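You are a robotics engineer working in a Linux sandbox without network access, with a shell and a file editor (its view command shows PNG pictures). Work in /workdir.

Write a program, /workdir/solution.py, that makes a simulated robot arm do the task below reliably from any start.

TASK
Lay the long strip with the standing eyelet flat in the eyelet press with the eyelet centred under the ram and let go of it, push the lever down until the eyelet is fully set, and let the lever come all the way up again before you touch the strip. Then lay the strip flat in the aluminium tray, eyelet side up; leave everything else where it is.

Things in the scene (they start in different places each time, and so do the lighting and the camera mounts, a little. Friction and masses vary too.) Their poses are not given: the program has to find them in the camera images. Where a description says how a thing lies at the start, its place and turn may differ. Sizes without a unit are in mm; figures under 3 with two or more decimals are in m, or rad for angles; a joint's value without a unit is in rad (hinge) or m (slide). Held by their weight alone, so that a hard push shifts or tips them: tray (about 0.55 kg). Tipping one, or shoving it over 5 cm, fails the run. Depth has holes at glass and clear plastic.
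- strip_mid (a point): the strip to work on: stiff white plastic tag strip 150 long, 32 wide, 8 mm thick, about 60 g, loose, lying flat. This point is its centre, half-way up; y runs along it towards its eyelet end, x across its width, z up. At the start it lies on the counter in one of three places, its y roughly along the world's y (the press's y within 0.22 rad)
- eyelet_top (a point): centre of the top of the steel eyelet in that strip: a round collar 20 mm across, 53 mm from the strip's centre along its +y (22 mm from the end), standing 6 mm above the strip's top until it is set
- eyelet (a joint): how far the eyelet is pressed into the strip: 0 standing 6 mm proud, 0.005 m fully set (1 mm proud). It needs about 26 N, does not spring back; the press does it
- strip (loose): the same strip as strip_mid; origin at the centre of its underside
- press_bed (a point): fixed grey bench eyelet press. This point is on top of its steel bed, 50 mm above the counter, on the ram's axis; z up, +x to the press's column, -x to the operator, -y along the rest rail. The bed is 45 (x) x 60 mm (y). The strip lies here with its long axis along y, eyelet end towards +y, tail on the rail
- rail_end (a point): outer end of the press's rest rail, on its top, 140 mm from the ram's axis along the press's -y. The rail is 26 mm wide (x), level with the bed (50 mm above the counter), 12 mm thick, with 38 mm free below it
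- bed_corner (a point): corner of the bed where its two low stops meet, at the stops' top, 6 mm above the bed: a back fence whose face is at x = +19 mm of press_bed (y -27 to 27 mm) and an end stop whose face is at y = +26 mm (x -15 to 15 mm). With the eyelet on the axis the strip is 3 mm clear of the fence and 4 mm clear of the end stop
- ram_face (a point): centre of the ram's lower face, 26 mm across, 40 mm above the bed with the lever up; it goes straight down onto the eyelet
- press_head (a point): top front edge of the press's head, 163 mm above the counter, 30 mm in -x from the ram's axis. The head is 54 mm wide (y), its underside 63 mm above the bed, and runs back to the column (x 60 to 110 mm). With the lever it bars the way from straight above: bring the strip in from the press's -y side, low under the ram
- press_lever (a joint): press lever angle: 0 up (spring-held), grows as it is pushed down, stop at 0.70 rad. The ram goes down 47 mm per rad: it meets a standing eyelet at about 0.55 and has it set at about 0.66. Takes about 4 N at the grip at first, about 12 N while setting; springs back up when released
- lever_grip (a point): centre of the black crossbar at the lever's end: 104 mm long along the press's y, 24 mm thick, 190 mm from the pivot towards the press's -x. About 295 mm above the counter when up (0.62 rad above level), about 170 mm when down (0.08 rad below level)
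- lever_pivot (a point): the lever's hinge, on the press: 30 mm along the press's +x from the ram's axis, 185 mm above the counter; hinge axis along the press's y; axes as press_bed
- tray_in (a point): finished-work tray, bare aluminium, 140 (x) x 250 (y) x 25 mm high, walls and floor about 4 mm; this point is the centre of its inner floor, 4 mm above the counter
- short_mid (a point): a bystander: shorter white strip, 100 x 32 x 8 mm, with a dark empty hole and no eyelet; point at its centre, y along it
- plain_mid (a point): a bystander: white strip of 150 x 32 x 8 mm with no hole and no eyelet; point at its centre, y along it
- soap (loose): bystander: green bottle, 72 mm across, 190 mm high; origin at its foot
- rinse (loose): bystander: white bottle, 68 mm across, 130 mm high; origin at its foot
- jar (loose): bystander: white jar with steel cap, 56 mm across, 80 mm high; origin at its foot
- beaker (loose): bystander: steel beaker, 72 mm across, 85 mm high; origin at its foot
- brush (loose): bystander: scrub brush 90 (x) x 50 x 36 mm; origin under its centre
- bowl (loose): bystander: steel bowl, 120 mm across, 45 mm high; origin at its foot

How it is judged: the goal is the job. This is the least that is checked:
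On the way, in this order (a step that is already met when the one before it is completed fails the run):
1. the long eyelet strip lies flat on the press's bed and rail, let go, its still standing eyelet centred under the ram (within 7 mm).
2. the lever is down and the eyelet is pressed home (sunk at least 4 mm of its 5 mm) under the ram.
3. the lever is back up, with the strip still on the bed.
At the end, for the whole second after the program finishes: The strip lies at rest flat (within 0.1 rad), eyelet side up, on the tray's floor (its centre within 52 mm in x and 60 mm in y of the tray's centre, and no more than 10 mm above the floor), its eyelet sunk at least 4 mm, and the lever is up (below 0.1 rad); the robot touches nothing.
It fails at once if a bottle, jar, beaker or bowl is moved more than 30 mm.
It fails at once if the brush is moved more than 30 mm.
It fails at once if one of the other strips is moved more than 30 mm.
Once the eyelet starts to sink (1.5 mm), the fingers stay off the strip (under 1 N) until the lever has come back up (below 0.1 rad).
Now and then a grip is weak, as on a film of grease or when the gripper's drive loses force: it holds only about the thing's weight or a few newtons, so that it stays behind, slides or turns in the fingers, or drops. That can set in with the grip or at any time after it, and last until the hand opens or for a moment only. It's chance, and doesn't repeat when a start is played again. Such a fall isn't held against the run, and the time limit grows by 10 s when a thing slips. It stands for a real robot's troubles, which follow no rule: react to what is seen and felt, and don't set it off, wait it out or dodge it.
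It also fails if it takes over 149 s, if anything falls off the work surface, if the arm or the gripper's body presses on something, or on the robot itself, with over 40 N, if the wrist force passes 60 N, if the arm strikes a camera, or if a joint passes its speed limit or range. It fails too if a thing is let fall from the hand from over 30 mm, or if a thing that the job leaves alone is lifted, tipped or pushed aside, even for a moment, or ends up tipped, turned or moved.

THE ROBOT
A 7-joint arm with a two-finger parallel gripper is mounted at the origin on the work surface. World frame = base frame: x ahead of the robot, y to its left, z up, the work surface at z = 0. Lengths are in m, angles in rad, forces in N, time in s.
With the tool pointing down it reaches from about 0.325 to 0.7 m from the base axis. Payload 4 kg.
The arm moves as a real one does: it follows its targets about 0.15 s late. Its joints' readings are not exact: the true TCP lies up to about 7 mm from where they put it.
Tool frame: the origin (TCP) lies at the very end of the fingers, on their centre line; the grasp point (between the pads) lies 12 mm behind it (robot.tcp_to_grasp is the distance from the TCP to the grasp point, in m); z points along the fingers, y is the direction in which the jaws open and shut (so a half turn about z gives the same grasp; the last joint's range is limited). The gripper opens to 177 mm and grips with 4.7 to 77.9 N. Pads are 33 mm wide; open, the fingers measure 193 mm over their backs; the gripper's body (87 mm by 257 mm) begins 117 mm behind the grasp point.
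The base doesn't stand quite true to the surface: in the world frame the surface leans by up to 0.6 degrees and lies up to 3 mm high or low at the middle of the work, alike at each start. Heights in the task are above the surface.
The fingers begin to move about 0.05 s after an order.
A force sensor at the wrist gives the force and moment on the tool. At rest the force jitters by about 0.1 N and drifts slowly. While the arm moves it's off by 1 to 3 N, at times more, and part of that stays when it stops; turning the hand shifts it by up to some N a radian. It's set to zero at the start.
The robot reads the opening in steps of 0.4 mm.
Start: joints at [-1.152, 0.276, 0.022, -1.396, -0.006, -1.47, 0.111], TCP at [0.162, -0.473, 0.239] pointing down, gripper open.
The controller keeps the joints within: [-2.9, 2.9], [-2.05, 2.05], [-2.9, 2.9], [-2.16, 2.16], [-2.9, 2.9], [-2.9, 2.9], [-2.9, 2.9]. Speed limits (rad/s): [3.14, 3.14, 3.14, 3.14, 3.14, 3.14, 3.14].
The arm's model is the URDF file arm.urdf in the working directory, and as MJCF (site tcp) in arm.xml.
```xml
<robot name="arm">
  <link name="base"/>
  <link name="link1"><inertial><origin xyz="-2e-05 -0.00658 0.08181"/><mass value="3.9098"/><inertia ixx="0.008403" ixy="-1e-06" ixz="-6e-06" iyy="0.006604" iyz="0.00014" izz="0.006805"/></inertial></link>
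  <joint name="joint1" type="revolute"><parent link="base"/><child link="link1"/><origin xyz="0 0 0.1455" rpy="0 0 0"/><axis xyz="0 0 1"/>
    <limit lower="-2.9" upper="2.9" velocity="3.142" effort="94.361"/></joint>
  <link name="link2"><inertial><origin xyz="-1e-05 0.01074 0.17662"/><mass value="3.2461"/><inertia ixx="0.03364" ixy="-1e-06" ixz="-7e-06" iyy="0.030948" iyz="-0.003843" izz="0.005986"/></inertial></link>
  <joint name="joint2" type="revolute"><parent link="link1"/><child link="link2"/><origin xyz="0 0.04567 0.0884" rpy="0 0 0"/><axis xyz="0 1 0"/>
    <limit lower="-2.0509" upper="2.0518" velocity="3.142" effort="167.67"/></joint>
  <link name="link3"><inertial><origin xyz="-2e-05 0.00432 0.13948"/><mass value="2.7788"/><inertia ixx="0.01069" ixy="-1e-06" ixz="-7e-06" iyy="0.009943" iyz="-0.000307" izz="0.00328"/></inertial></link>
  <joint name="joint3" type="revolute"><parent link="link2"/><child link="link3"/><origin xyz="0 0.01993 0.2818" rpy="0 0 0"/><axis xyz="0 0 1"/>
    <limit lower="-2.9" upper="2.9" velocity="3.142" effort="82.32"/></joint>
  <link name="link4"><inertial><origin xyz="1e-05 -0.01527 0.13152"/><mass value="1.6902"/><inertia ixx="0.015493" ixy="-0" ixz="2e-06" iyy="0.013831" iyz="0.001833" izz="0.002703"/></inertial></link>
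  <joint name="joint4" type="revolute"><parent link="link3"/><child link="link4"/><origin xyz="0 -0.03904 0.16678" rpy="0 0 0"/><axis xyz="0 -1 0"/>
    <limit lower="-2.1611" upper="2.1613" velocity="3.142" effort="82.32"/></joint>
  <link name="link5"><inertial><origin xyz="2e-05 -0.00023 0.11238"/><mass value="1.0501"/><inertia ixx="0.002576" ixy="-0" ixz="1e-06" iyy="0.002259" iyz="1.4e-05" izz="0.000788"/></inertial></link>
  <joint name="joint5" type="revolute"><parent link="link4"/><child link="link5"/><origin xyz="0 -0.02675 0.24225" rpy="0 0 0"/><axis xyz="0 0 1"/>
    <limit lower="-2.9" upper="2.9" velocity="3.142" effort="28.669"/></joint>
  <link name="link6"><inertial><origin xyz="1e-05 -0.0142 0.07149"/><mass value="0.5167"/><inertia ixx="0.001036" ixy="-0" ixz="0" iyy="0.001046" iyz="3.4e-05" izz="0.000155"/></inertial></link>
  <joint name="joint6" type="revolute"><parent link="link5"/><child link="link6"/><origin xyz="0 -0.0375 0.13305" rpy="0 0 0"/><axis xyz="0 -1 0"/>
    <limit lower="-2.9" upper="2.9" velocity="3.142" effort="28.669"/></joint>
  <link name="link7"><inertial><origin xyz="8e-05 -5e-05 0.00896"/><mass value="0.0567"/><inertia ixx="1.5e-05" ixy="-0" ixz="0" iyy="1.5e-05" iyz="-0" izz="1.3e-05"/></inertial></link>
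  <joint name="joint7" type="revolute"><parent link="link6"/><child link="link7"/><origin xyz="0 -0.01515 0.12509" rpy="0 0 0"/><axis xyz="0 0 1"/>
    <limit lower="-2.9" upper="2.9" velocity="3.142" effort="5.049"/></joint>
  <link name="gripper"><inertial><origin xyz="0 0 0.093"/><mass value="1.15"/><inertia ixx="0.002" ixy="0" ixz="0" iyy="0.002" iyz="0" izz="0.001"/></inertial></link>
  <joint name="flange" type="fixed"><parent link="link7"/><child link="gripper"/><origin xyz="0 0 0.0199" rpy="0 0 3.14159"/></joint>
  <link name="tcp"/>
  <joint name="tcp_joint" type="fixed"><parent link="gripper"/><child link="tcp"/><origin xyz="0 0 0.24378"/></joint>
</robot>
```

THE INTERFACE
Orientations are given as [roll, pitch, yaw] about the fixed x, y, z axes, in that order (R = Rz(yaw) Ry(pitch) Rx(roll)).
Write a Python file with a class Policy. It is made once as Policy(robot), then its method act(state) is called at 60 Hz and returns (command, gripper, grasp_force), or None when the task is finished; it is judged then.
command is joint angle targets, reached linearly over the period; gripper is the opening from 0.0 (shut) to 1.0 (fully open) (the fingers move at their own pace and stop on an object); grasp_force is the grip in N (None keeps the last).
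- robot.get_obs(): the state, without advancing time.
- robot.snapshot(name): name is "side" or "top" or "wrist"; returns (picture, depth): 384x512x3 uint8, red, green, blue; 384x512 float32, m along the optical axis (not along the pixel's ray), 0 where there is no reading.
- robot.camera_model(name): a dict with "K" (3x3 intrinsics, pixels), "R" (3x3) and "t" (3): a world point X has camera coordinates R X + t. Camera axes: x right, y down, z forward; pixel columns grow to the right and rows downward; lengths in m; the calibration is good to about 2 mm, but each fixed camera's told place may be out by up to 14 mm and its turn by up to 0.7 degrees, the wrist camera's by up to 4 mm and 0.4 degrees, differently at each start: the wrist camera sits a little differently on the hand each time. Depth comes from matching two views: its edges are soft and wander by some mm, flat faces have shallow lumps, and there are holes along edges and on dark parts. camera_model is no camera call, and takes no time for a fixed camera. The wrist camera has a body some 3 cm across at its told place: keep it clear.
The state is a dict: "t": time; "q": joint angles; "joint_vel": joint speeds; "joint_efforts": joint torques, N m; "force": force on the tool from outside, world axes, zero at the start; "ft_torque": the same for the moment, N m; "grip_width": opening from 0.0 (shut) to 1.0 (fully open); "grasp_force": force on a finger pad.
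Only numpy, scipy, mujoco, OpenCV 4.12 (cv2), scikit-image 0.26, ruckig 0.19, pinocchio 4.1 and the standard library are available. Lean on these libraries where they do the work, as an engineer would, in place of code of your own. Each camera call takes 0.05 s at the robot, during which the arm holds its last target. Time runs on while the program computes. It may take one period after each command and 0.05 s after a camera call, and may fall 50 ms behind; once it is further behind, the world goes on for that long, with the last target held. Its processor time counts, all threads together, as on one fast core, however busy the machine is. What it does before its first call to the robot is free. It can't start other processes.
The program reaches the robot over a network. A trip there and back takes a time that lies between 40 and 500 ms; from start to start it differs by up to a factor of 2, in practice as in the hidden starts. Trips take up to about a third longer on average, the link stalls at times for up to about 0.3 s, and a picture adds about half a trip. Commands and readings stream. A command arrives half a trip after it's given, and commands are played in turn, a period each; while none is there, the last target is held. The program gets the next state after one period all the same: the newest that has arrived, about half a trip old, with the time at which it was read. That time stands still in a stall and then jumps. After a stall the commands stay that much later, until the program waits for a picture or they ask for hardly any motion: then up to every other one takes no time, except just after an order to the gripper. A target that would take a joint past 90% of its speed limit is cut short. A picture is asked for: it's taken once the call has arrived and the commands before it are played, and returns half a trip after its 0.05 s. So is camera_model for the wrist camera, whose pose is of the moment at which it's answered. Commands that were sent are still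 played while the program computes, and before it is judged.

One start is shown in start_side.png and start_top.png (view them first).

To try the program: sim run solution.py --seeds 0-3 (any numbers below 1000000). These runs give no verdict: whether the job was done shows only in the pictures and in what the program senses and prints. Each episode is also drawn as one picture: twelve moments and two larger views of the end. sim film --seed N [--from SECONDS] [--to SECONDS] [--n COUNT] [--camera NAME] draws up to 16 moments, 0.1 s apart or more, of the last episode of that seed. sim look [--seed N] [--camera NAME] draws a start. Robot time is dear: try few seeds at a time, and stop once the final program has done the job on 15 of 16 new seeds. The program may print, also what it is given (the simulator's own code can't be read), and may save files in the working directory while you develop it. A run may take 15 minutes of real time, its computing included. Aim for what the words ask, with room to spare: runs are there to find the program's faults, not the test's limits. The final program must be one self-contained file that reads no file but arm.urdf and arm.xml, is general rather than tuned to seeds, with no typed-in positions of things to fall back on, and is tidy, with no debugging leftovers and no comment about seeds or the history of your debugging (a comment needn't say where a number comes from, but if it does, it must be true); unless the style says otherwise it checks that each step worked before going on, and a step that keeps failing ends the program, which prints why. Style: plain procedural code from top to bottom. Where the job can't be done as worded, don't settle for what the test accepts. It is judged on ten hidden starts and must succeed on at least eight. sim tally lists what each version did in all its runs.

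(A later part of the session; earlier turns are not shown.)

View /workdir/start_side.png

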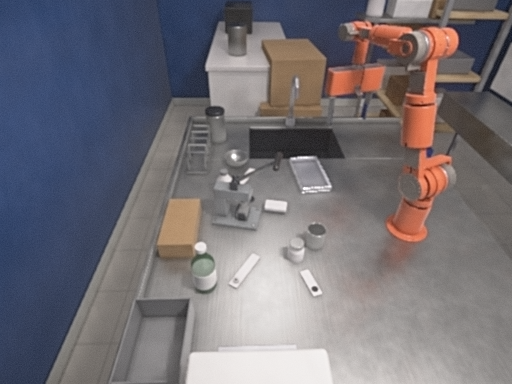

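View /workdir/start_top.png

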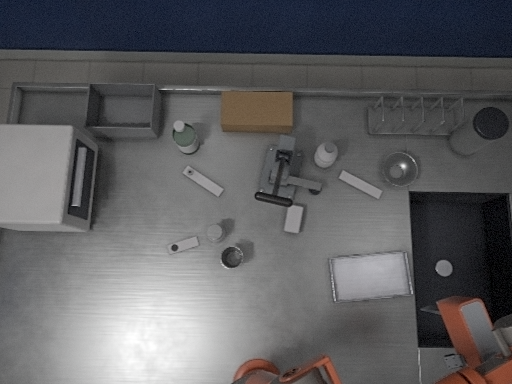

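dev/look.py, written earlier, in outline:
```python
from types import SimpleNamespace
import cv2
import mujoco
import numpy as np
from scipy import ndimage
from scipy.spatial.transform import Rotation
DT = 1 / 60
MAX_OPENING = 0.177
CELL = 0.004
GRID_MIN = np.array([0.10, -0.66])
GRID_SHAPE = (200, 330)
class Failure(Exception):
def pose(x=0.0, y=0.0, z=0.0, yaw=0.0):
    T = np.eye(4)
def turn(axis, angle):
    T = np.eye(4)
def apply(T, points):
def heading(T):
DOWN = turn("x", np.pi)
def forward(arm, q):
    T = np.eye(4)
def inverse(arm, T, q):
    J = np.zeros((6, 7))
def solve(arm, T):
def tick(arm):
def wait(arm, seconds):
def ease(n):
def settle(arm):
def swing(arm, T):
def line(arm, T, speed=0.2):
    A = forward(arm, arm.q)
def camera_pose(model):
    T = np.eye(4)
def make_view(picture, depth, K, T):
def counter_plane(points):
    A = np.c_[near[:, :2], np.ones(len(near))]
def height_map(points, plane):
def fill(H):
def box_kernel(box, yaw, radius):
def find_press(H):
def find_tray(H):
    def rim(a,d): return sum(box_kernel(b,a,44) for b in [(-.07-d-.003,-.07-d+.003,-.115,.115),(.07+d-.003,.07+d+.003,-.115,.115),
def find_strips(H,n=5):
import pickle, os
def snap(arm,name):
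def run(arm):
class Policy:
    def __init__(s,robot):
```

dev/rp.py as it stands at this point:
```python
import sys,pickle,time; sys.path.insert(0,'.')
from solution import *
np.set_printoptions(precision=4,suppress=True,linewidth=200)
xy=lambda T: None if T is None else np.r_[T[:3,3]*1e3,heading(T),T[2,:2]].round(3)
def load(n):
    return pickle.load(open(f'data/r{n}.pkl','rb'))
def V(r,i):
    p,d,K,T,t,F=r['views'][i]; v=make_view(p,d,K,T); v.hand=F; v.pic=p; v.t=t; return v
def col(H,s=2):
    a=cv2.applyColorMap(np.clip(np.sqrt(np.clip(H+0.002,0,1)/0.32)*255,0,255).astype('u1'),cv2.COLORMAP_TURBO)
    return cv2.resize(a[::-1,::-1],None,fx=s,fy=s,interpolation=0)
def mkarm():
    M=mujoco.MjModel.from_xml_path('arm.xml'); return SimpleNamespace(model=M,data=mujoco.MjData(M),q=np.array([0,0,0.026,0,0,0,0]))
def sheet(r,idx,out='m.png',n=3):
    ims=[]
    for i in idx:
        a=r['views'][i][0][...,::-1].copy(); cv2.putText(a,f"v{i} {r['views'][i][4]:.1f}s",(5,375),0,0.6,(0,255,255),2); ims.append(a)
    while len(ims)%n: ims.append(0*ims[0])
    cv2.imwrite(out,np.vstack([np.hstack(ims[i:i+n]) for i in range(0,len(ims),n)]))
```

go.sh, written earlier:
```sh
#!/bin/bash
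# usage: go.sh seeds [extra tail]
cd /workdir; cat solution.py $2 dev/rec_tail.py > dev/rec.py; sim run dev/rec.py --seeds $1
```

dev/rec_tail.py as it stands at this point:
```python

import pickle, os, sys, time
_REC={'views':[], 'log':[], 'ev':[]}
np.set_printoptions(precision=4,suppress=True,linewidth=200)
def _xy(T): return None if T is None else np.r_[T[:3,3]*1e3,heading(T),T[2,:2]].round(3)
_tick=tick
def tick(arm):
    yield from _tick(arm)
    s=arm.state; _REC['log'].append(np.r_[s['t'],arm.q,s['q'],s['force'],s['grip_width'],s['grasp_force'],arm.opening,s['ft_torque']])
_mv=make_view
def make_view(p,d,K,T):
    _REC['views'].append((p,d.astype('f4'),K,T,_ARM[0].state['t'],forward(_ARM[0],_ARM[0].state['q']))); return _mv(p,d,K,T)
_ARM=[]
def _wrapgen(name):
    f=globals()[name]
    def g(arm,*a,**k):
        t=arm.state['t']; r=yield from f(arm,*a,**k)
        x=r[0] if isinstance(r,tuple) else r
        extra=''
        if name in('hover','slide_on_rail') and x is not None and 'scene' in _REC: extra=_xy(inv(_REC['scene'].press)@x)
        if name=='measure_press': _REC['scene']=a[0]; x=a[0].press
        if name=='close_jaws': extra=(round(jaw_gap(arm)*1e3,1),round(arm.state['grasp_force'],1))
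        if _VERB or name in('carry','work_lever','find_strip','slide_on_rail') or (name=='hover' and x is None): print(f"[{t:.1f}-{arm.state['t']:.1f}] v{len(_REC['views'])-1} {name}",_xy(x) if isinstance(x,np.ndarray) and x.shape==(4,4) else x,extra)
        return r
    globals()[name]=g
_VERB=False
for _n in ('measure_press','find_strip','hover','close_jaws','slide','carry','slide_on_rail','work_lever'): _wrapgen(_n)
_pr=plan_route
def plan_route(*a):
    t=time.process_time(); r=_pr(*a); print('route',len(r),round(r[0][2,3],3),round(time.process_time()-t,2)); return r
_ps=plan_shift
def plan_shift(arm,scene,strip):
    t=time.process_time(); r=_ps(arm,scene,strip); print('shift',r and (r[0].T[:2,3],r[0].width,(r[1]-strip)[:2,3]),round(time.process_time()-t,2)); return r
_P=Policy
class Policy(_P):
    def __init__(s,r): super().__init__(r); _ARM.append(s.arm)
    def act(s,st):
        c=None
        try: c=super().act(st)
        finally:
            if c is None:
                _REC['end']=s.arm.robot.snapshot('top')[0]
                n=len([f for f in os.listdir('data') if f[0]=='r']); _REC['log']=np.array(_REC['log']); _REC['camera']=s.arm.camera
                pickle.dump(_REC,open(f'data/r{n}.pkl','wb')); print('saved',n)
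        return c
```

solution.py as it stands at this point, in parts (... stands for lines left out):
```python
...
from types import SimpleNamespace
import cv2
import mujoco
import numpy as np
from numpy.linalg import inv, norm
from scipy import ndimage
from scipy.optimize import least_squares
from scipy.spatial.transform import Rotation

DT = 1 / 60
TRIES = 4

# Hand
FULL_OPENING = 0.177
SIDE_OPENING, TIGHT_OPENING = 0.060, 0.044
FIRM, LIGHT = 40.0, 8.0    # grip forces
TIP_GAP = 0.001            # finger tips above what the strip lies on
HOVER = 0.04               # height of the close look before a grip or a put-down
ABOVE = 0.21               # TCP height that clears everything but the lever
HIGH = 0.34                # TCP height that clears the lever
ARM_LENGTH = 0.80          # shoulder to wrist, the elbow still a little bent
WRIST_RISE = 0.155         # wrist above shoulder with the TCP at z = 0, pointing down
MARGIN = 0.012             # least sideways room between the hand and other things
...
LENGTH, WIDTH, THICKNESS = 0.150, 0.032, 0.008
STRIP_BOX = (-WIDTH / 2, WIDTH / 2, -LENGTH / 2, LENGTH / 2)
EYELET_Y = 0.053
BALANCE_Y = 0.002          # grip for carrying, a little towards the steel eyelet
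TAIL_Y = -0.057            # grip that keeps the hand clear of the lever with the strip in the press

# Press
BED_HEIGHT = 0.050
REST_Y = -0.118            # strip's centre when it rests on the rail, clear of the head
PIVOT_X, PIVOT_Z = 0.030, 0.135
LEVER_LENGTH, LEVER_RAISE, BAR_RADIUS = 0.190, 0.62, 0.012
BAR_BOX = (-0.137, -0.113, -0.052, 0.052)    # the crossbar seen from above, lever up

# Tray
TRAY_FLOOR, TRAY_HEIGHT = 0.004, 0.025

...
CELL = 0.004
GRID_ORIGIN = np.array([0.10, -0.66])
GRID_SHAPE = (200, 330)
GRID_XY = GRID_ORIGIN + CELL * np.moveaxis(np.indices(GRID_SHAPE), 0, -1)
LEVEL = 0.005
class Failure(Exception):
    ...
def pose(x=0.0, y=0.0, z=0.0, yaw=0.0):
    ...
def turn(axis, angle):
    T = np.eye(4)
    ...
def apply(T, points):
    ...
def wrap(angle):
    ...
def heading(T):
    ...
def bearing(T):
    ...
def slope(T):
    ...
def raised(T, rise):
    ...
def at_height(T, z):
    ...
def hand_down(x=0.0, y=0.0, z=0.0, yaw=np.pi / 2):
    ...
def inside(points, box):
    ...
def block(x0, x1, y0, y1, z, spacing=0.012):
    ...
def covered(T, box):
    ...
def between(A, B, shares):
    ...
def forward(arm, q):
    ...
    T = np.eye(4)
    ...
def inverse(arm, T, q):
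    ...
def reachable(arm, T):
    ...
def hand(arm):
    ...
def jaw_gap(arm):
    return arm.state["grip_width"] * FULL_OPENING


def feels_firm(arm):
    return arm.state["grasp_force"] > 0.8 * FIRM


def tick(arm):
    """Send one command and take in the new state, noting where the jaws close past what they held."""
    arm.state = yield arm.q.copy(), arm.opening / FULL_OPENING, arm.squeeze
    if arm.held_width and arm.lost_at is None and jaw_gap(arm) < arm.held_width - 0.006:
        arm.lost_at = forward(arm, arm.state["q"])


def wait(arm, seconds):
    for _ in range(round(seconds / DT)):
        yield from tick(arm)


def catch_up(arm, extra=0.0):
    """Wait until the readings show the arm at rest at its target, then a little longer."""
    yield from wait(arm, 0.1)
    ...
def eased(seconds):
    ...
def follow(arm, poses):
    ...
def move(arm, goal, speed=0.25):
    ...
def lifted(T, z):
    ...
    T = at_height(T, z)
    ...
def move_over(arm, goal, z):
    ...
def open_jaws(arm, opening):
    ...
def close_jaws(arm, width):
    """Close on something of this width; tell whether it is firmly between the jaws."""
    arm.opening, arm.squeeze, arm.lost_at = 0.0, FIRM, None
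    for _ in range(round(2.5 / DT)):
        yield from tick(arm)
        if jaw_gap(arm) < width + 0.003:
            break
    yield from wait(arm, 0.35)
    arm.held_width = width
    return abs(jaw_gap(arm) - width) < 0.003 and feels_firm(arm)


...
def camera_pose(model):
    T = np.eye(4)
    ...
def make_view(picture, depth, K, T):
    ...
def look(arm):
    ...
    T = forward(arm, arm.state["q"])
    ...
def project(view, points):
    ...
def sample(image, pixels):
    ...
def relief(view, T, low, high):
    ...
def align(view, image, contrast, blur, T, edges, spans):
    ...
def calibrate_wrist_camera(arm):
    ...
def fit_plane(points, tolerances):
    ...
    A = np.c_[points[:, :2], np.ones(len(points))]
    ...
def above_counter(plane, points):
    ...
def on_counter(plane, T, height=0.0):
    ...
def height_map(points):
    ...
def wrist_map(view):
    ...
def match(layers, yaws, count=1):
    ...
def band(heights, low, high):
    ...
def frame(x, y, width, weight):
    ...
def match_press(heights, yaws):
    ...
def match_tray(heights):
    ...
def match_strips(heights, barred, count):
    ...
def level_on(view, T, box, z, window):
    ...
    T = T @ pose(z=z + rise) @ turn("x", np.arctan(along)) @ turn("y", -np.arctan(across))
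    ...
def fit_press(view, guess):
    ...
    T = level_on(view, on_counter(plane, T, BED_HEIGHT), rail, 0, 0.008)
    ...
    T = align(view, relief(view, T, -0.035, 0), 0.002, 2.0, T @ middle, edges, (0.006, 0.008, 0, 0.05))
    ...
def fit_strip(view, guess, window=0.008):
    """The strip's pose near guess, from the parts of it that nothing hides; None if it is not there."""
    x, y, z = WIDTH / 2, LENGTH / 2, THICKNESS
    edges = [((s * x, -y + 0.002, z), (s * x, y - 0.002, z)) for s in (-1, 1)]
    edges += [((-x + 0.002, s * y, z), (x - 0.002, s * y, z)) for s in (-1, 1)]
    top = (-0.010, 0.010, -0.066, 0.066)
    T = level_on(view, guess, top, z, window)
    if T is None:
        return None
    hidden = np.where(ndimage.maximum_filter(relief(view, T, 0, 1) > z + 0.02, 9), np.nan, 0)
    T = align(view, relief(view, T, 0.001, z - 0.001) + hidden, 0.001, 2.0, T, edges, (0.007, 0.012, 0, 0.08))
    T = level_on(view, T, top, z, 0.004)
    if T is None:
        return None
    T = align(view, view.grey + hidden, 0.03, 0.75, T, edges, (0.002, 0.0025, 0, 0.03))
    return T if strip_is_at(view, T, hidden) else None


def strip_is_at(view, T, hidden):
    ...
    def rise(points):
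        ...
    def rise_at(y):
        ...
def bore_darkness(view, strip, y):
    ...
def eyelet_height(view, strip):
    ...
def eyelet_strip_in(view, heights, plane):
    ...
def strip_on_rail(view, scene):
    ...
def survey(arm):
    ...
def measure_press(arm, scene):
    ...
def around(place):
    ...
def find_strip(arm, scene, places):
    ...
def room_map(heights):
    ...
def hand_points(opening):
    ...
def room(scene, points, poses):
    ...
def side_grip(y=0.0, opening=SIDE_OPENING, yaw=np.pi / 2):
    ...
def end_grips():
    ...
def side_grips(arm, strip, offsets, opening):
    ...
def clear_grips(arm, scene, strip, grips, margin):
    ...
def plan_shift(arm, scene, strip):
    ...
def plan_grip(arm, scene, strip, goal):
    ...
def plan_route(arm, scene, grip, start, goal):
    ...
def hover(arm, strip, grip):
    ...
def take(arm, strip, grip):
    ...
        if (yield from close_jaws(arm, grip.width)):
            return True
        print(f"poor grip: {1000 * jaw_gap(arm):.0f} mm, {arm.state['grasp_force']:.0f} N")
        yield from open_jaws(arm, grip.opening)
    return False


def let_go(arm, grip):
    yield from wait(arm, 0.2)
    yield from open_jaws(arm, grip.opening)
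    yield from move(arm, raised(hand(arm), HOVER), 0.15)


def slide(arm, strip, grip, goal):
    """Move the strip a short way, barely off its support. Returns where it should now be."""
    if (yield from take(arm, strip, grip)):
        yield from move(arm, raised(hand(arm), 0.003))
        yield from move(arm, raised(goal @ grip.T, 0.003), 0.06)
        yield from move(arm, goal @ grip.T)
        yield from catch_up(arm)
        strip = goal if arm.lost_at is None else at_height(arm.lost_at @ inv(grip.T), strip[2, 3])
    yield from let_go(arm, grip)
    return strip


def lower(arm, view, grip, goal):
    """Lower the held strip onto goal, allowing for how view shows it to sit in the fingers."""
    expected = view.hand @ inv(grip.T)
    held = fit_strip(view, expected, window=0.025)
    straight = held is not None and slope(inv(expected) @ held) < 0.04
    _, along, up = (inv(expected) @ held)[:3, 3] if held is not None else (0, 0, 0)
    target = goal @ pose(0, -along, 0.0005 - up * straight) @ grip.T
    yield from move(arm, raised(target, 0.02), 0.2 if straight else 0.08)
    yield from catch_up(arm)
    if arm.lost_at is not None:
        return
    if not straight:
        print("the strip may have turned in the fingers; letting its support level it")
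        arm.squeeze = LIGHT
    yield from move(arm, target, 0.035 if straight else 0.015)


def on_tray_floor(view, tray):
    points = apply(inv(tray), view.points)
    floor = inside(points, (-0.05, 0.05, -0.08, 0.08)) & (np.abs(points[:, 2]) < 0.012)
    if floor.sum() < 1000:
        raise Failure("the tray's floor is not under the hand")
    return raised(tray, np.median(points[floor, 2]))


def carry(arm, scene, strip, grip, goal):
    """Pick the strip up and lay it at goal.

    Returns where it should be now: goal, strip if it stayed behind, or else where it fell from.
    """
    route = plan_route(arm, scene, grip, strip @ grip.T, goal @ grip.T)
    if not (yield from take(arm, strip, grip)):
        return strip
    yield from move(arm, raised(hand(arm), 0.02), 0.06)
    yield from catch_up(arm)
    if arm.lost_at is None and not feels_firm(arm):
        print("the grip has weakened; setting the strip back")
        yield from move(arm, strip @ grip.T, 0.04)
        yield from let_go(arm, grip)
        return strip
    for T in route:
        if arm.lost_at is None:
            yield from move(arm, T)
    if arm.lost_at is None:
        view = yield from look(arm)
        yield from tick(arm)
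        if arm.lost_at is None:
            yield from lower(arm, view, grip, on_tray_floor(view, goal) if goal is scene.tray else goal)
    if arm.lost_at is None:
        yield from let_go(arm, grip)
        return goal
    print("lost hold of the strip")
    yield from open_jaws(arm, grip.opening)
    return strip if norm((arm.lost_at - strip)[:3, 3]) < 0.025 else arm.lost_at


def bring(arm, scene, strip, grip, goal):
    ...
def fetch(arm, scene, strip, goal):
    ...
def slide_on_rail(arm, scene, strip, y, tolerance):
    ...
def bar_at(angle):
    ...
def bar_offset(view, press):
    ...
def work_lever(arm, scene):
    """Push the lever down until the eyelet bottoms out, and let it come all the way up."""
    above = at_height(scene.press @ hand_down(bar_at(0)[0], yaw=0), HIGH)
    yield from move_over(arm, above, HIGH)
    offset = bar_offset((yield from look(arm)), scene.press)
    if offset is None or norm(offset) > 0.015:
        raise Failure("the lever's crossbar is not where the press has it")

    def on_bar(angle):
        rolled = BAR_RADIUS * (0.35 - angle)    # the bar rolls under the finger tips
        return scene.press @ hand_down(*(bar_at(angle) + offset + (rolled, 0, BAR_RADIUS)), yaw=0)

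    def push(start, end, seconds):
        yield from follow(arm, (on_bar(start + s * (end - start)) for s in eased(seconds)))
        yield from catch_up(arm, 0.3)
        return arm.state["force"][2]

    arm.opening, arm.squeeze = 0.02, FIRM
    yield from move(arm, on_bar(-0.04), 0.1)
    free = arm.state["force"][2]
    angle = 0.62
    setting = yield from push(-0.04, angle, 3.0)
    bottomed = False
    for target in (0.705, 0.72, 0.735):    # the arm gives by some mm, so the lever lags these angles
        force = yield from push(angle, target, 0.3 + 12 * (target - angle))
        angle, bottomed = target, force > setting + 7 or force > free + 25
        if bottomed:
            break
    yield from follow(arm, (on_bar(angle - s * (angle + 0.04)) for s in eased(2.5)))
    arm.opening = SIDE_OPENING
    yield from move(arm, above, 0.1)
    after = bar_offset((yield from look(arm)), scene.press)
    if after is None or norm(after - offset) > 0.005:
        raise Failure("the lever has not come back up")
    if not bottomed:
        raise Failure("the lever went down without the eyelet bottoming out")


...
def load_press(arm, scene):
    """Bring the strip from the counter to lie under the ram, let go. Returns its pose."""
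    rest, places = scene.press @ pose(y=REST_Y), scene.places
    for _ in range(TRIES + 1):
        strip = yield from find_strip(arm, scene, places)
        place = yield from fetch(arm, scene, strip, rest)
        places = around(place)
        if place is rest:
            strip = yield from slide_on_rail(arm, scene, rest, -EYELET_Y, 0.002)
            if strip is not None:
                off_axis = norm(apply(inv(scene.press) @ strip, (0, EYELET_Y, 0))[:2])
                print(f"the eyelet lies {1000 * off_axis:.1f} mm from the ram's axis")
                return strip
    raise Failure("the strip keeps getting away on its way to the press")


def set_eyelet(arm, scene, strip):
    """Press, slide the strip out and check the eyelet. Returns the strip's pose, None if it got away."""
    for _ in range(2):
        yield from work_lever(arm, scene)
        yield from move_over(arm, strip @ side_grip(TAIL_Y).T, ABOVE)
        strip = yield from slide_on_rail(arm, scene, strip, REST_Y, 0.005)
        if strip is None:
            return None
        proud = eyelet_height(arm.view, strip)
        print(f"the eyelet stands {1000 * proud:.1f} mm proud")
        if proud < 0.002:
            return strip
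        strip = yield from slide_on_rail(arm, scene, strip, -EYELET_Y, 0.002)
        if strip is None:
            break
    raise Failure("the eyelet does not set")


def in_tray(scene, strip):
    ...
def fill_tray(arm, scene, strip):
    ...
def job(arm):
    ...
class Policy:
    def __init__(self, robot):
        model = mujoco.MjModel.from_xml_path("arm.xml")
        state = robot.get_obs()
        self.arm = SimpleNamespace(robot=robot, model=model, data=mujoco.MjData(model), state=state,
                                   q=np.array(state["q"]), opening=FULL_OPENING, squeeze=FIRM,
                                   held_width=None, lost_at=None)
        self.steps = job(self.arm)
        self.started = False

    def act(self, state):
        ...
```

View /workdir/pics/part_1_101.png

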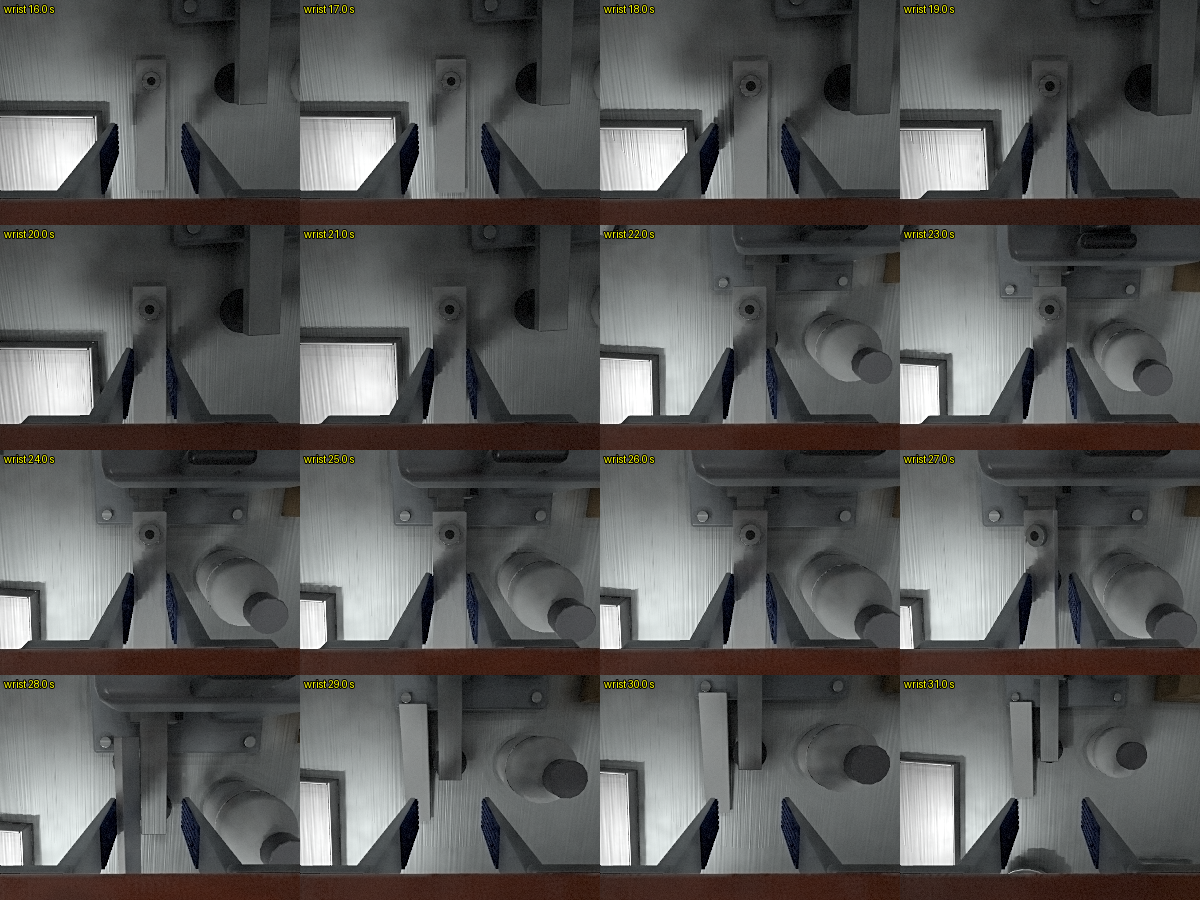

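```bash
cd /workdir; cat > dev/stop.py <<'E'

def work_lever(arm,scene):
    raise Failure('dev stop')
    yield
E
sed -i 's/^_VERB=False/_VERB=True/' dev/rec_tail.py; dev/go.sh 101 dev/stop.py; sim film --seed 101 --from 24.5 --to 28.3 --n 16 --camera wrist
```

```text
seed 101: ran (39.37 s, 1.3 s of it while the program computed)
  peaks (forces smoothed over 0.04 s; joint_speed as a share of its limit): {'wrist_N': 3.61, 'joint_speed': 0.48}
  printed:
    [0.0-7.2] v2 measure_press [653.058 -63.031  53.45    0.039  -0.     -0.009] 
    [7.2-12.0] v3 find_strip [ 564.571 -235.839    3.935   -0.022   -0.      -0.004] 
    [13.6-16.3] v4 hover [ 565.537 -234.685    3.981   -0.019   -0.      -0.005] [ -94.146 -167.668  -50.953   -0.058   -0.       0.004]
    route 2 0.11 0.01
    [17.8-18.9] v4 close_jaws True (31.7, 40.0)
    [16.3-26.8] v5 carry [ 657.67  -180.936   54.471    0.039   -0.      -0.009] 
    [26.8-28.8] v6 hover [ 656.624 -181.323   53.538    0.041   -0.      -0.006] [  -1.06  -118.338   -0.936    0.002    0.       0.002]
    [30.3-31.4] v6 close_jaws True (31.7, 39.9)
    [28.8-35.7] v6 slide [ 655.129 -115.988   53.908    0.039   -0.      -0.009] 
    [35.7-37.0] v7 hover [ 655.386 -115.174   53.64     0.017    0.      -0.007] [  0.289 -52.194  -0.261  -0.022   0.      0.002]
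    [26.8-37.0] v7 slide_on_rail [ 655.386 -115.174   53.64     0.017    0.      -0.007] [  0.289 -52.194  -0.261  -0.022   0.      0.002]
    the eyelet lies 1.6 mm from the ram's axis
    stopped: dev stop
    saved 15
seed 101 drawn, picture: /workdir/pics/film_33_101.png
1 run
picture: /workdir/pics/part_2_101.png
```

```bash
cd /workdir; python - <<'E'
import cv2,numpy as np
a=cv2.imread('pics/part_1_101.png'); b=cv2.imread('pics/part_2_101.png')
c=lambda im,i: cv2.resize((255*(im[225*(i//4)+40:225*(i//4)+205,300*(i%4)+105:300*(i%4)+195]/255.)**0.6).astype('u1'),None,fx=3,fy=3,interpolation=cv2.INTER_CUBIC)
cv2.imwrite('m.png',np.vstack([np.hstack([c(a,i) for i in (3,4,5,7,10,11)]),np.hstack([c(b,i) for i in (0,1,2,3,4,5)])]))
E
```

View /workdir/m.png

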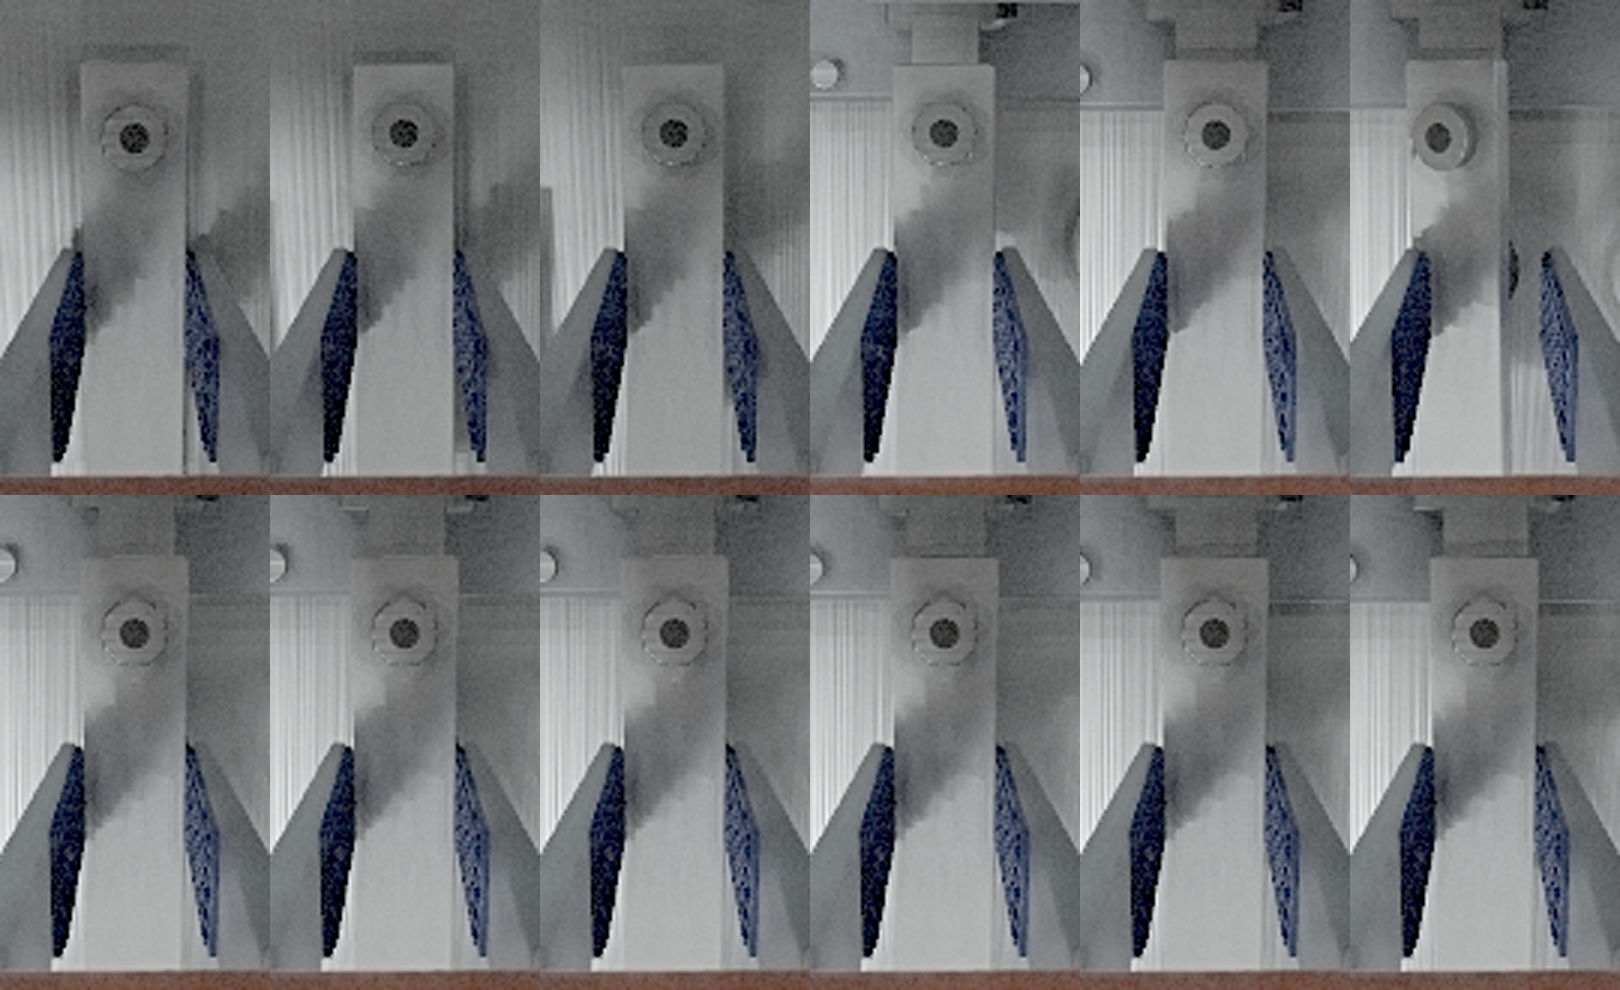

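```bash
cd /workdir; python - <<'E'
s=open('solution.py').read()
def rep(a,b,n=1):
    global s
    assert s.count(a)==n,(s.count(a),a)
    s=s.replace(a,b)
def cut(a,b,new):
    global s
    i=s.index(a); j=s.index(b,i); s=s[:i]+new+s[j:]
cut("def tick(arm):","def wait(",'''def tick(arm):
    """Send one command and take in the new state, noting whether a grip sags and where it is lost."""
    arm.state = yield arm.q.copy(), arm.opening / FULL_OPENING, arm.squeeze
    if arm.held_width:
        arm.sagged |= not feels_firm(arm)
        if arm.lost_at is None and jaw_gap(arm) < arm.held_width - 0.006:
            arm.lost_at = forward(arm, arm.state["q"])


''')
rep("arm.opening, arm.squeeze, arm.lost_at = 0.0, FIRM, None","arm.opening, arm.squeeze, arm.sagged, arm.lost_at = 0.0, FIRM, False, None")
rep("held_width=None, lost_at=None)","held_width=None, sagged=False, lost_at=None)")
cut("def lower(","def on_tray_floor",'''def lower(arm, view, grip, goal):
    """Lower the held strip onto goal until it rests there with next to no load on the fingers.

    The view shows how far it has slid in the fingers. If it has turned or may still be sliding,
    it goes down in steps, feeling for its support.
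    """
    expected = view.hand @ inv(grip.T)
    held = fit_strip(view, expected, window=0.025)
    _, along, up = (inv(expected) @ held)[:3, 3] if held is not None else (0, 0, 0)
    target = goal @ pose(0, -along, 0.0005 - up) @ grip.T
    sure = held is not None and slope(inv(expected) @ held) < 0.04
    yield from move(arm, raised(target, 0.02), 0.2 if sure else 0.08)
    yield from catch_up(arm)
    free = arm.state["force"][2]
    for gap in (0,) if sure and not arm.sagged else (0.009, 0.006, 0.003, 0):
        if arm.lost_at is None and arm.state["force"][2] < free + TOUCH:
            yield from move(arm, raised(target, gap), 0.035)
            yield from catch_up(arm, 0.2)
    for _ in range(2 * TRIES):
        if arm.state["force"][2] < free + TOUCH:
            return
        yield from move(arm, raised(hand(arm), 0.0015))
        yield from catch_up(arm, 0.5)
    raise Failure("the hand presses on something where the strip should lie")


''')
rep("FIRM, LIGHT = 40.0, 8.0    # grip forces\n","FIRM = 40.0                # grip force\nTOUCH = 3.5                # rise in wrist force that means contact\n")
rep("arm.opening, arm.squeeze, arm.sagged, arm.lost_at = 0.0, FIRM, False, None","arm.opening, arm.sagged, arm.lost_at = 0.0, False, None")
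rep("arm.opening / FULL_OPENING, arm.squeeze","arm.opening / FULL_OPENING, FIRM")
rep("arm.opening, arm.squeeze = 0.02, FIRM","arm.opening = 0.02")
rep(" squeeze=FIRM,","")
cut("    if arm.lost_at is None and not feels_firm(arm):","    print(\"lost hold",'''    if arm.lost_at is None and arm.sagged:
        print("the grip has weakened; setting the strip back")
        route, goal = [], strip
    for T in route:
        if arm.lost_at is None:
            yield from move(arm, T)
    if arm.lost_at is None:
        view = yield from look(arm)
        yield from tick(arm)
        if arm.lost_at is None:
            yield from lower(arm, view, grip, on_tray_floor(view, goal) if goal is scene.tray else goal)
    if arm.lost_at is None:
        yield from let_go(arm, grip)
        return goal
''')
rep('''def let_go(arm, grip):
    yield from wait(arm, 0.2)
''','''def let_go(arm, grip):
''')
rep("rest, -EYELET_Y, 0.002)","rest, -EYELET_Y, CENTRED)")
rep("strip, -EYELET_Y, 0.002)","strip, -EYELET_Y, CENTRED)")
rep("PIVOT_X, PIVOT_Z","CENTRED = 0.003            # how near to the ram's axis the eyelet has to be seen\nPIVOT_X, PIVOT_Z") if False else None
s=s.replace("PIVOT_X, PIVOT_Z = ","CENTRED = 0.003            # how near to the ram's axis the eyelet has to be measured\nPIVOT_X, PIVOT_Z = ")
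open('solution.py','w').write(s)
E
python - <<'E'
import sys; sys.path.insert(0,'dev')
from rp import *
import solution
r=load(15); P=r['scene'].press; v=V(r,7)
al=solution.align
def spy(v,im,c,b,T,e,sp):
    o=al(v,im,c,b,T,e,sp); print('     ',xy(inv(P)@o)); return o
solution.align=spy
ims=[]
for i,y in ((7,-.053),(6,-.118),(2,None)):
    v=V(r,i); T=fit_strip(v,P@pose(y=y)) if y else fit_press(v,P)
    a=cv2.resize((255*(v.pic[...,::-1]/255.)**0.7).astype('u1'),None,fx=4,fy=4,interpolation=cv2.INTER_CUBIC)
    C=[(-.016,-.075,.008),(.016,-.075,.008),(.016,.075,.008),(-.016,.075,.008)] if y else [(-.013,-.14,0),(.013,-.14,0),(.013,-.03,0),(-.013,-.03,0)]
    for k in range(4):
      for p in project(v,apply(T,np.linspace(C[k-1],C[k],12))): cv2.circle(a,tuple(((p+.5)*4-.5).round().astype(int).tolist()),2,(0,0,255),-1)
    ims.append(a[0:1100,800:1250])
cv2.imwrite('m.png',np.hstack(ims))
E
```

View /workdir/m.png

```text
      [  0.003 -51.71   -0.26   -0.003   0.      0.002]
      [  0.289 -52.194  -0.261  -0.022   0.      0.002]
      [  -1.485 -117.304   -0.937   -0.       0.       0.003]
      [  -1.06  -118.338   -0.936    0.002    0.       0.002]
      [ -0.317 -84.321   0.002  -0.003  -0.     -0.   ]
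      [  0.028 -84.997   0.002   0.001  -0.     -0.   ]
```

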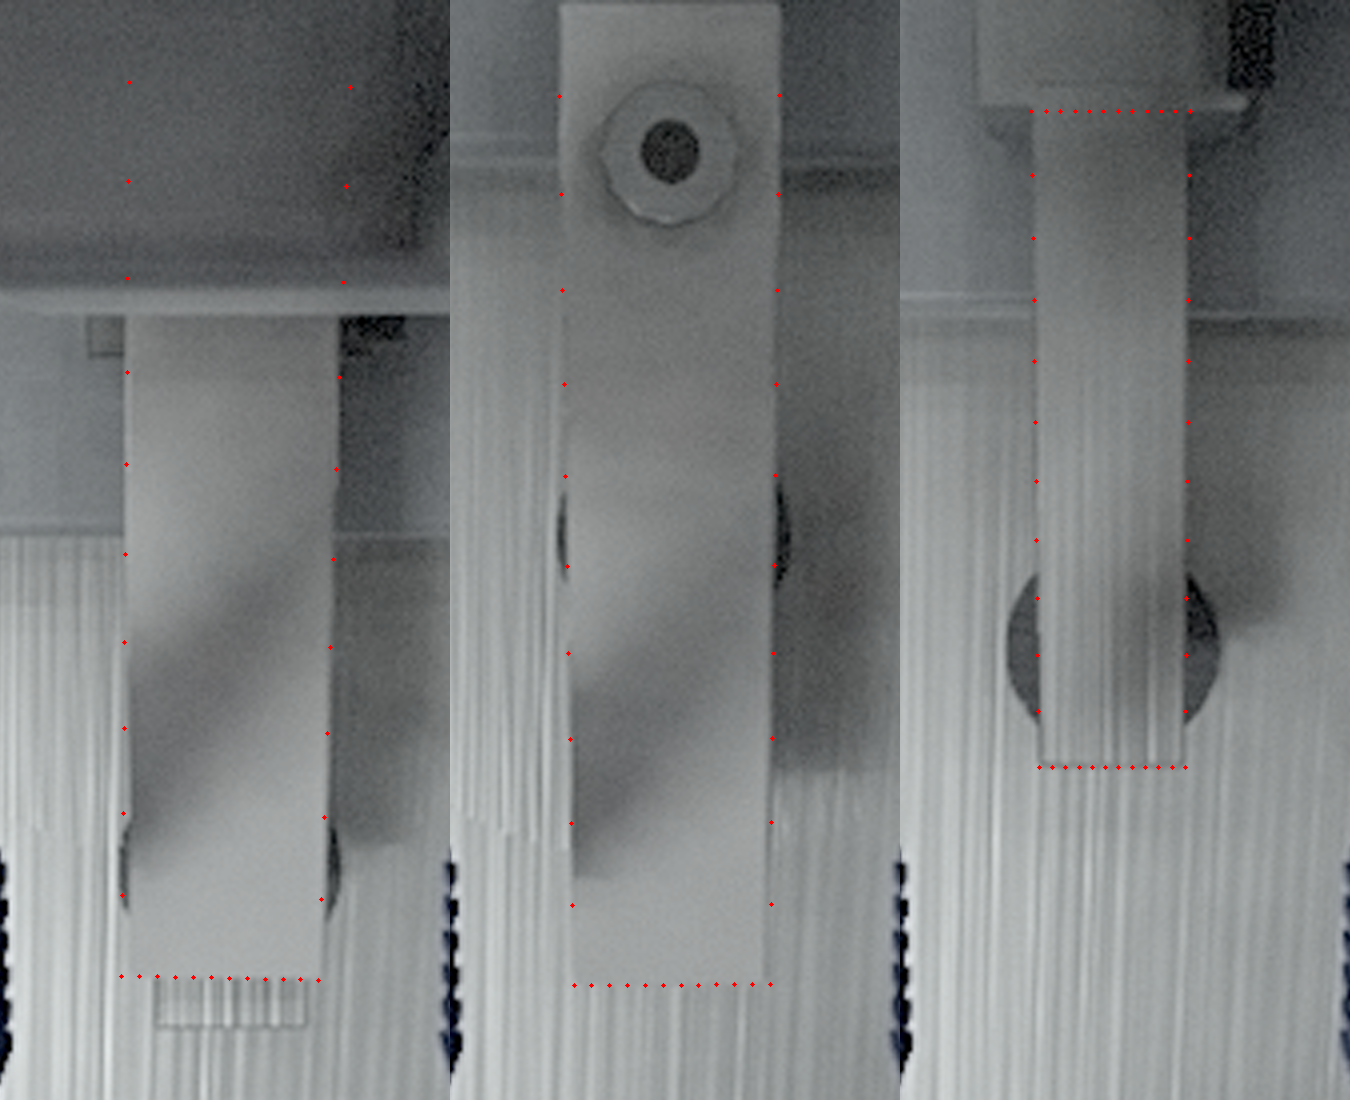

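```bash
cd /workdir; python - <<'E'
import sys; sys.path.insert(0,'dev')
from rp import *
import solution
al=solution.align; log=[]
def spy(v,im,c,b,T,e,sp):
    o=al(v,im,c,b,T,e,sp); log.append(xy(inv(T)@o)[[0,1,3]]); return o
solution.align=spy; D=[]
for n in range(2,16):
    r=load(n)
    for i in range(3,len(r['views'])):
        h=(inv(r['scene'].press)@r['views'][i][5])[:3,3]
        if abs(h[0])<0.01 and 0.03<h[2]<0.043:
            if strip_on_rail(V(r,i),r['scene']) is not None: D.append(log[-1])
D=np.array(D); print(len(D),D.mean(0),D.std(0),np.sort(abs(D),axis=0)[-6:])
E
sed -i 's/(0.002, 0.0025, 0, 0.03))/(0.0015, 0.0025, 0, 0.012))/' solution.py
cat > dev/slid.py <<'E'

# dev: grip the strip 5 mm too high on the first carry of each leg, as if it had slid down; optionally fake a sag
_take1=take; _cnt=[0]
def take(arm,strip,grip):
    if abs(grip.T[1,3])<0.02:
        _cnt[0]+=1
        if _cnt[0]<=2:
            ok=yield from _take1(arm,raised(strip,0.0045)@turn('x',0.045 if _cnt[0]==2 else 0),grip)
            if _cnt[0]==1: arm.sagged=True
            return ok
    return (yield from _take1(arm,strip,grip))
E
sed -i 's/^_VERB=True/_VERB=False/' dev/rec_tail.py; cat dev/slid.py dev/stop.py > dev/x.py; dev/go.sh 101 dev/x.py
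```

```text
58 [ 0.2358 -0.9073 -0.0021] [0.1748 0.763  0.0042] [[0.5   1.875 0.006]
 [0.5   1.922 0.006]
 [0.5   1.922 0.008]
 [0.575 2.016 0.008]
 [0.712 2.094 0.01 ]
 [0.713 2.234 0.022]]
seed 101: ran (59.62 s, 1.33 s of it while the program computed)
  peaks (forces smoothed over 0.04 s; joint_speed as a share of its limit): {'wrist_N': 3.85, 'joint_speed': 0.48}
  printed:
    [7.1-11.9] v3 find_strip [ 564.691 -235.703    3.996   -0.023   -0.      -0.005] 
    route 2 0.11 0.01
    the grip has weakened; setting the strip back
    [16.2-28.0] v5 carry [ 565.412 -234.716    4.007   -0.024    0.      -0.005] 
    route 2 0.11 0.01
    [29.7-47.3] v7 carry [ 657.793 -181.007   54.489    0.04    -0.      -0.008] 
    [47.3-57.3] v9 slide_on_rail [ 655.575 -115.791   53.695    0.032    0.      -0.007] [  0.406 -52.744  -0.286  -0.008   0.      0.001]
    the eyelet lies 0.9 mm from the ram's axis
    stopped: dev stop
    saved 16
seed 101 drawn, picture: /workdir/pics/film_34_101.png
1 run
```

```bash
cd /workdir; python - <<'E'
s=open('solution.py').read()
def rep(a,b,n=1):
    global s
    assert s.count(a)==n,(s.count(a),a)
    s=s.replace(a,b)
def cut(a,b,new):
    global s
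    i=s.index(a); j=s.index(b,i); s=s[:i]+new+s[j:]
rep("(0.0015, 0.0025, 0, 0.012)","(0.0015, 0.003, 0, 0.012)")
cut("    for _ in range(2 * TRIES):","def on_tray_floor","    yield from ease_off(arm, free)\n\n\n")
rep('''def let_go(arm, grip):
''','''def ease_off(arm, free):
    """Rise until the wrist force is back near free: a loaded finger would flip the strip as the jaws open."""
    for _ in range(5):
        if arm.state["force"][2] < free + TOUCH:
            return
        yield from move(arm, raised(hand(arm), 0.0015))
        yield from catch_up(arm, 0.5)


def let_go(arm, grip):
''')
rep('''        yield from move(arm, raised(hand(arm), 0.003))
''','''        free = arm.state["force"][2]
        yield from move(arm, raised(hand(arm), 0.003))
''')
rep('''        yield from move(arm, goal @ grip.T)
        yield from catch_up(arm)
''','''        yield from move(arm, raised(goal @ grip.T, 0.0005))
        yield from catch_up(arm, 0.4)
        yield from ease_off(arm, free)
''')
open('solution.py','w').write(s)
E
sed -n '/^def ease_off/,/^def bring/p' solution.py; sim run solution.py --seeds 200-203
```

```text
def ease_off(arm, free):
    """Rise until the wrist force is back near free: a loaded finger would flip the strip as the jaws open."""
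    for _ in range(5):
        if arm.state["force"][2] < free + TOUCH:
            return
        yield from move(arm, raised(hand(arm), 0.0015))
        yield from catch_up(arm, 0.5)


def let_go(arm, grip):
    yield from open_jaws(arm, grip.opening)
    yield from move(arm, raised(hand(arm), HOVER), 0.15)


def slide(arm, strip, grip, goal):
    """Move the strip a short way, barely off its support. Returns where it should now be."""
    if (yield from take(arm, strip, grip)):
        free = arm.state["force"][2]
        yield from move(arm, raised(hand(arm), 0.003))
        yield from move(arm, raised(goal @ grip.T, 0.003), 0.06)
        yield from move(arm, raised(goal @ grip.T, 0.0005))
        yield from catch_up(arm, 0.4)
        yield from ease_off(arm, free)
        strip = goal if arm.lost_at is None else at_height(arm.lost_at @ inv(grip.T), strip[2, 3])
    yield from let_go(arm, grip)
    return strip


def lower(arm, view, grip, goal):
    """Lower the held strip onto goal until it rests there with next to no load on the fingers.

    The view shows how far it has slid in the fingers. If it has turned or may still be sliding,
    it goes down in steps, feeling for its support.
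    """
    expected = view.hand @ inv(grip.T)
    held = fit_strip(view, expected, window=0.025)
    _, along, up = (inv(expected) @ held)[:3, 3] if held is not None else (0, 0, 0)
    target = goal @ pose(0, -along, 0.0005 - up) @ grip.T
    sure = held is not None and slope(inv(expected) @ held) < 0.04
    yield from move(arm, raised(target, 0.02), 0.2 if sure else 0.08)
    yield from catch_up(arm)
    free = arm.state["force"][2]
    for gap in (0,) if sure and not arm.sagged else (0.009, 0.006, 0.003, 0):
        if arm.lost_at is None and arm.state["force"][2] < free + TOUCH:
            yield from move(arm, raised(target, gap), 0.035)
            yield from catch_up(arm, 0.2)
    yield from ease_off(arm, free)


def on_tray_floor(view, tray):
    points = apply(inv(tray), view.points)
    floor = inside(points, (-0.05, 0.05, -0.08, 0.08)) & (np.abs(points[:, 2]) < 0.012)
    if floor.sum() < 1000:
        raise Failure("the tray's floor is not under the hand")
    return raised(tray, np.median(points[floor, 2]))


def carry(arm, scene, strip, grip, goal):
    """Pick the strip up and lay it at goal.

    Returns where it should be now: goal, strip if it stayed behind, or else where it fell from.
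    """
    route = plan_route(arm, scene, grip, strip @ grip.T, goal @ grip.T)
    if not (yield from take(arm, strip, grip)):
        return strip
    yield from move(arm, raised(hand(arm), 0.02), 0.06)
    yield from catch_up(arm)
    if arm.lost_at is None and arm.sagged:
        print("the grip has weakened; setting the strip back")
        route, goal = [], strip
    for T in route:
        if arm.lost_at is None:
            yield from move(arm, T)
    if arm.lost_at is None:
        view = yield from look(arm)
        yield from tick(arm)
        if arm.lost_at is None:
            yield from lower(arm, view, grip, on_tray_floor(view, goal) if goal is scene.tray else goal)
    if arm.lost_at is None:
        yield from let_go(arm, grip)
        return goal
    print("lost hold of the strip")
    yield from open_jaws(arm, grip.opening)
    return strip if norm((arm.lost_at - strip)[:3, 3]) < 0.025 else arm.lost_at


def bring(arm, scene, strip, grip, goal):
seed 200: ran (89.28 s, 1.62 s of it while the program computed)
  peaks (forces smoothed over 0.04 s; joint_speed as a share of its limit): {'wrist_N': 17.43, 'joint_speed': 0.57}
  printed:
    the eyelet lies 0.8 mm from the ram's axis
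    the eyelet stands 0.9 mm proud
    done: the strip lies in the tray with its eyelet set
seed 201: ran (109.77 s, 1.76 s of it while the program computed)
  peaks (forces smoothed over 0.04 s; joint_speed as a share of its limit): {'wrist_N': 45.63, 'joint_speed': 0.56}
  printed:
    the eyelet lies 1.5 mm from the ram's axis
    the eyelet stands 0.9 mm proud
    done: the strip lies in the tray with its eyelet set
seed 202: ran (80.79 s, 1.57 s of it while the program computed)
  peaks (forces smoothed over 0.04 s; joint_speed as a share of its limit): {'wrist_N': 24.54, 'joint_speed': 0.56}
  printed:
    the eyelet lies 1.0 mm from the ram's axis
    the eyelet stands 1.2 mm proud
    done: the strip lies in the tray with its eyelet set
seed 203: ran (93.74 s, 1.63 s of it while the program computed)
  peaks (forces smoothed over 0.04 s; joint_speed as a share of its limit): {'wrist_N': 19.53, 'joint_speed': 0.57}
  printed:
    poor grip: 32 mm, 7 N
    the eyelet lies 0.6 mm from the ram's axis
    the eyelet stands 1.0 mm proud
    done: the strip lies in the tray with its eyelet set
seed 200 drawn, picture: /workdir/pics/film_38_200.png
seed 201 drawn, picture: /workdir/pics/film_38_201.png
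seed 202 drawn, picture: /workdir/pics/film_38_202.png
seed 203 drawn, picture: /workdir/pics/film_38_203.png
4 run
```

View /workdir/pics/film_38_201.png

```bash
cd /workdir; sim film --seed 201 --from 14 --to 59 --n 16 --camera wrist; sim film --seed 201 --from 60 --to 105 --n 16 --camera wrist
```

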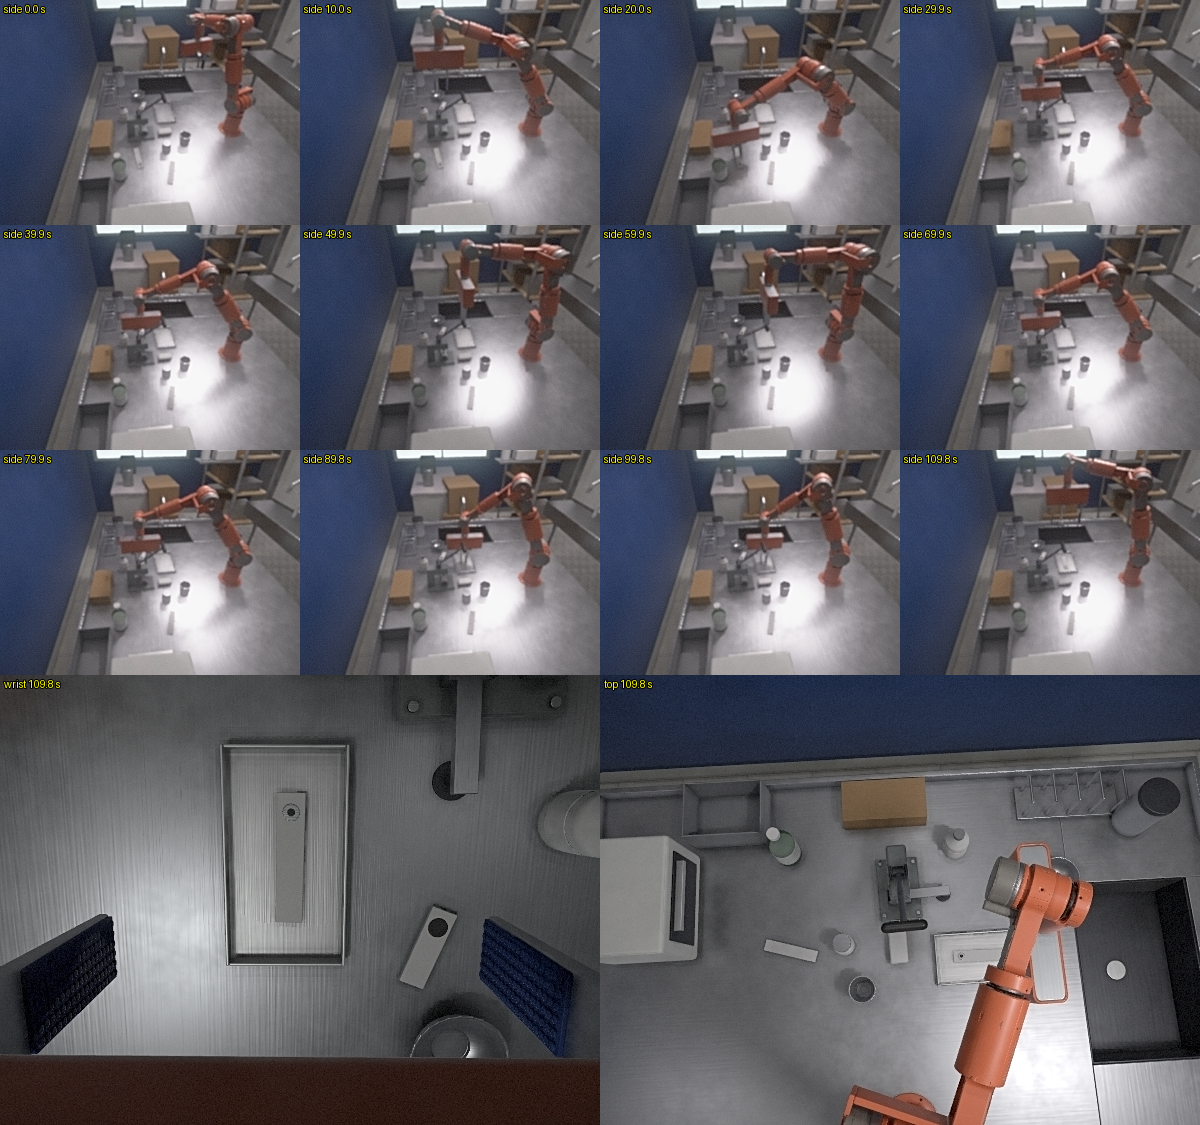

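```text
picture: /workdir/pics/part_3_201.png
picture: /workdir/pics/part_4_201.png
```

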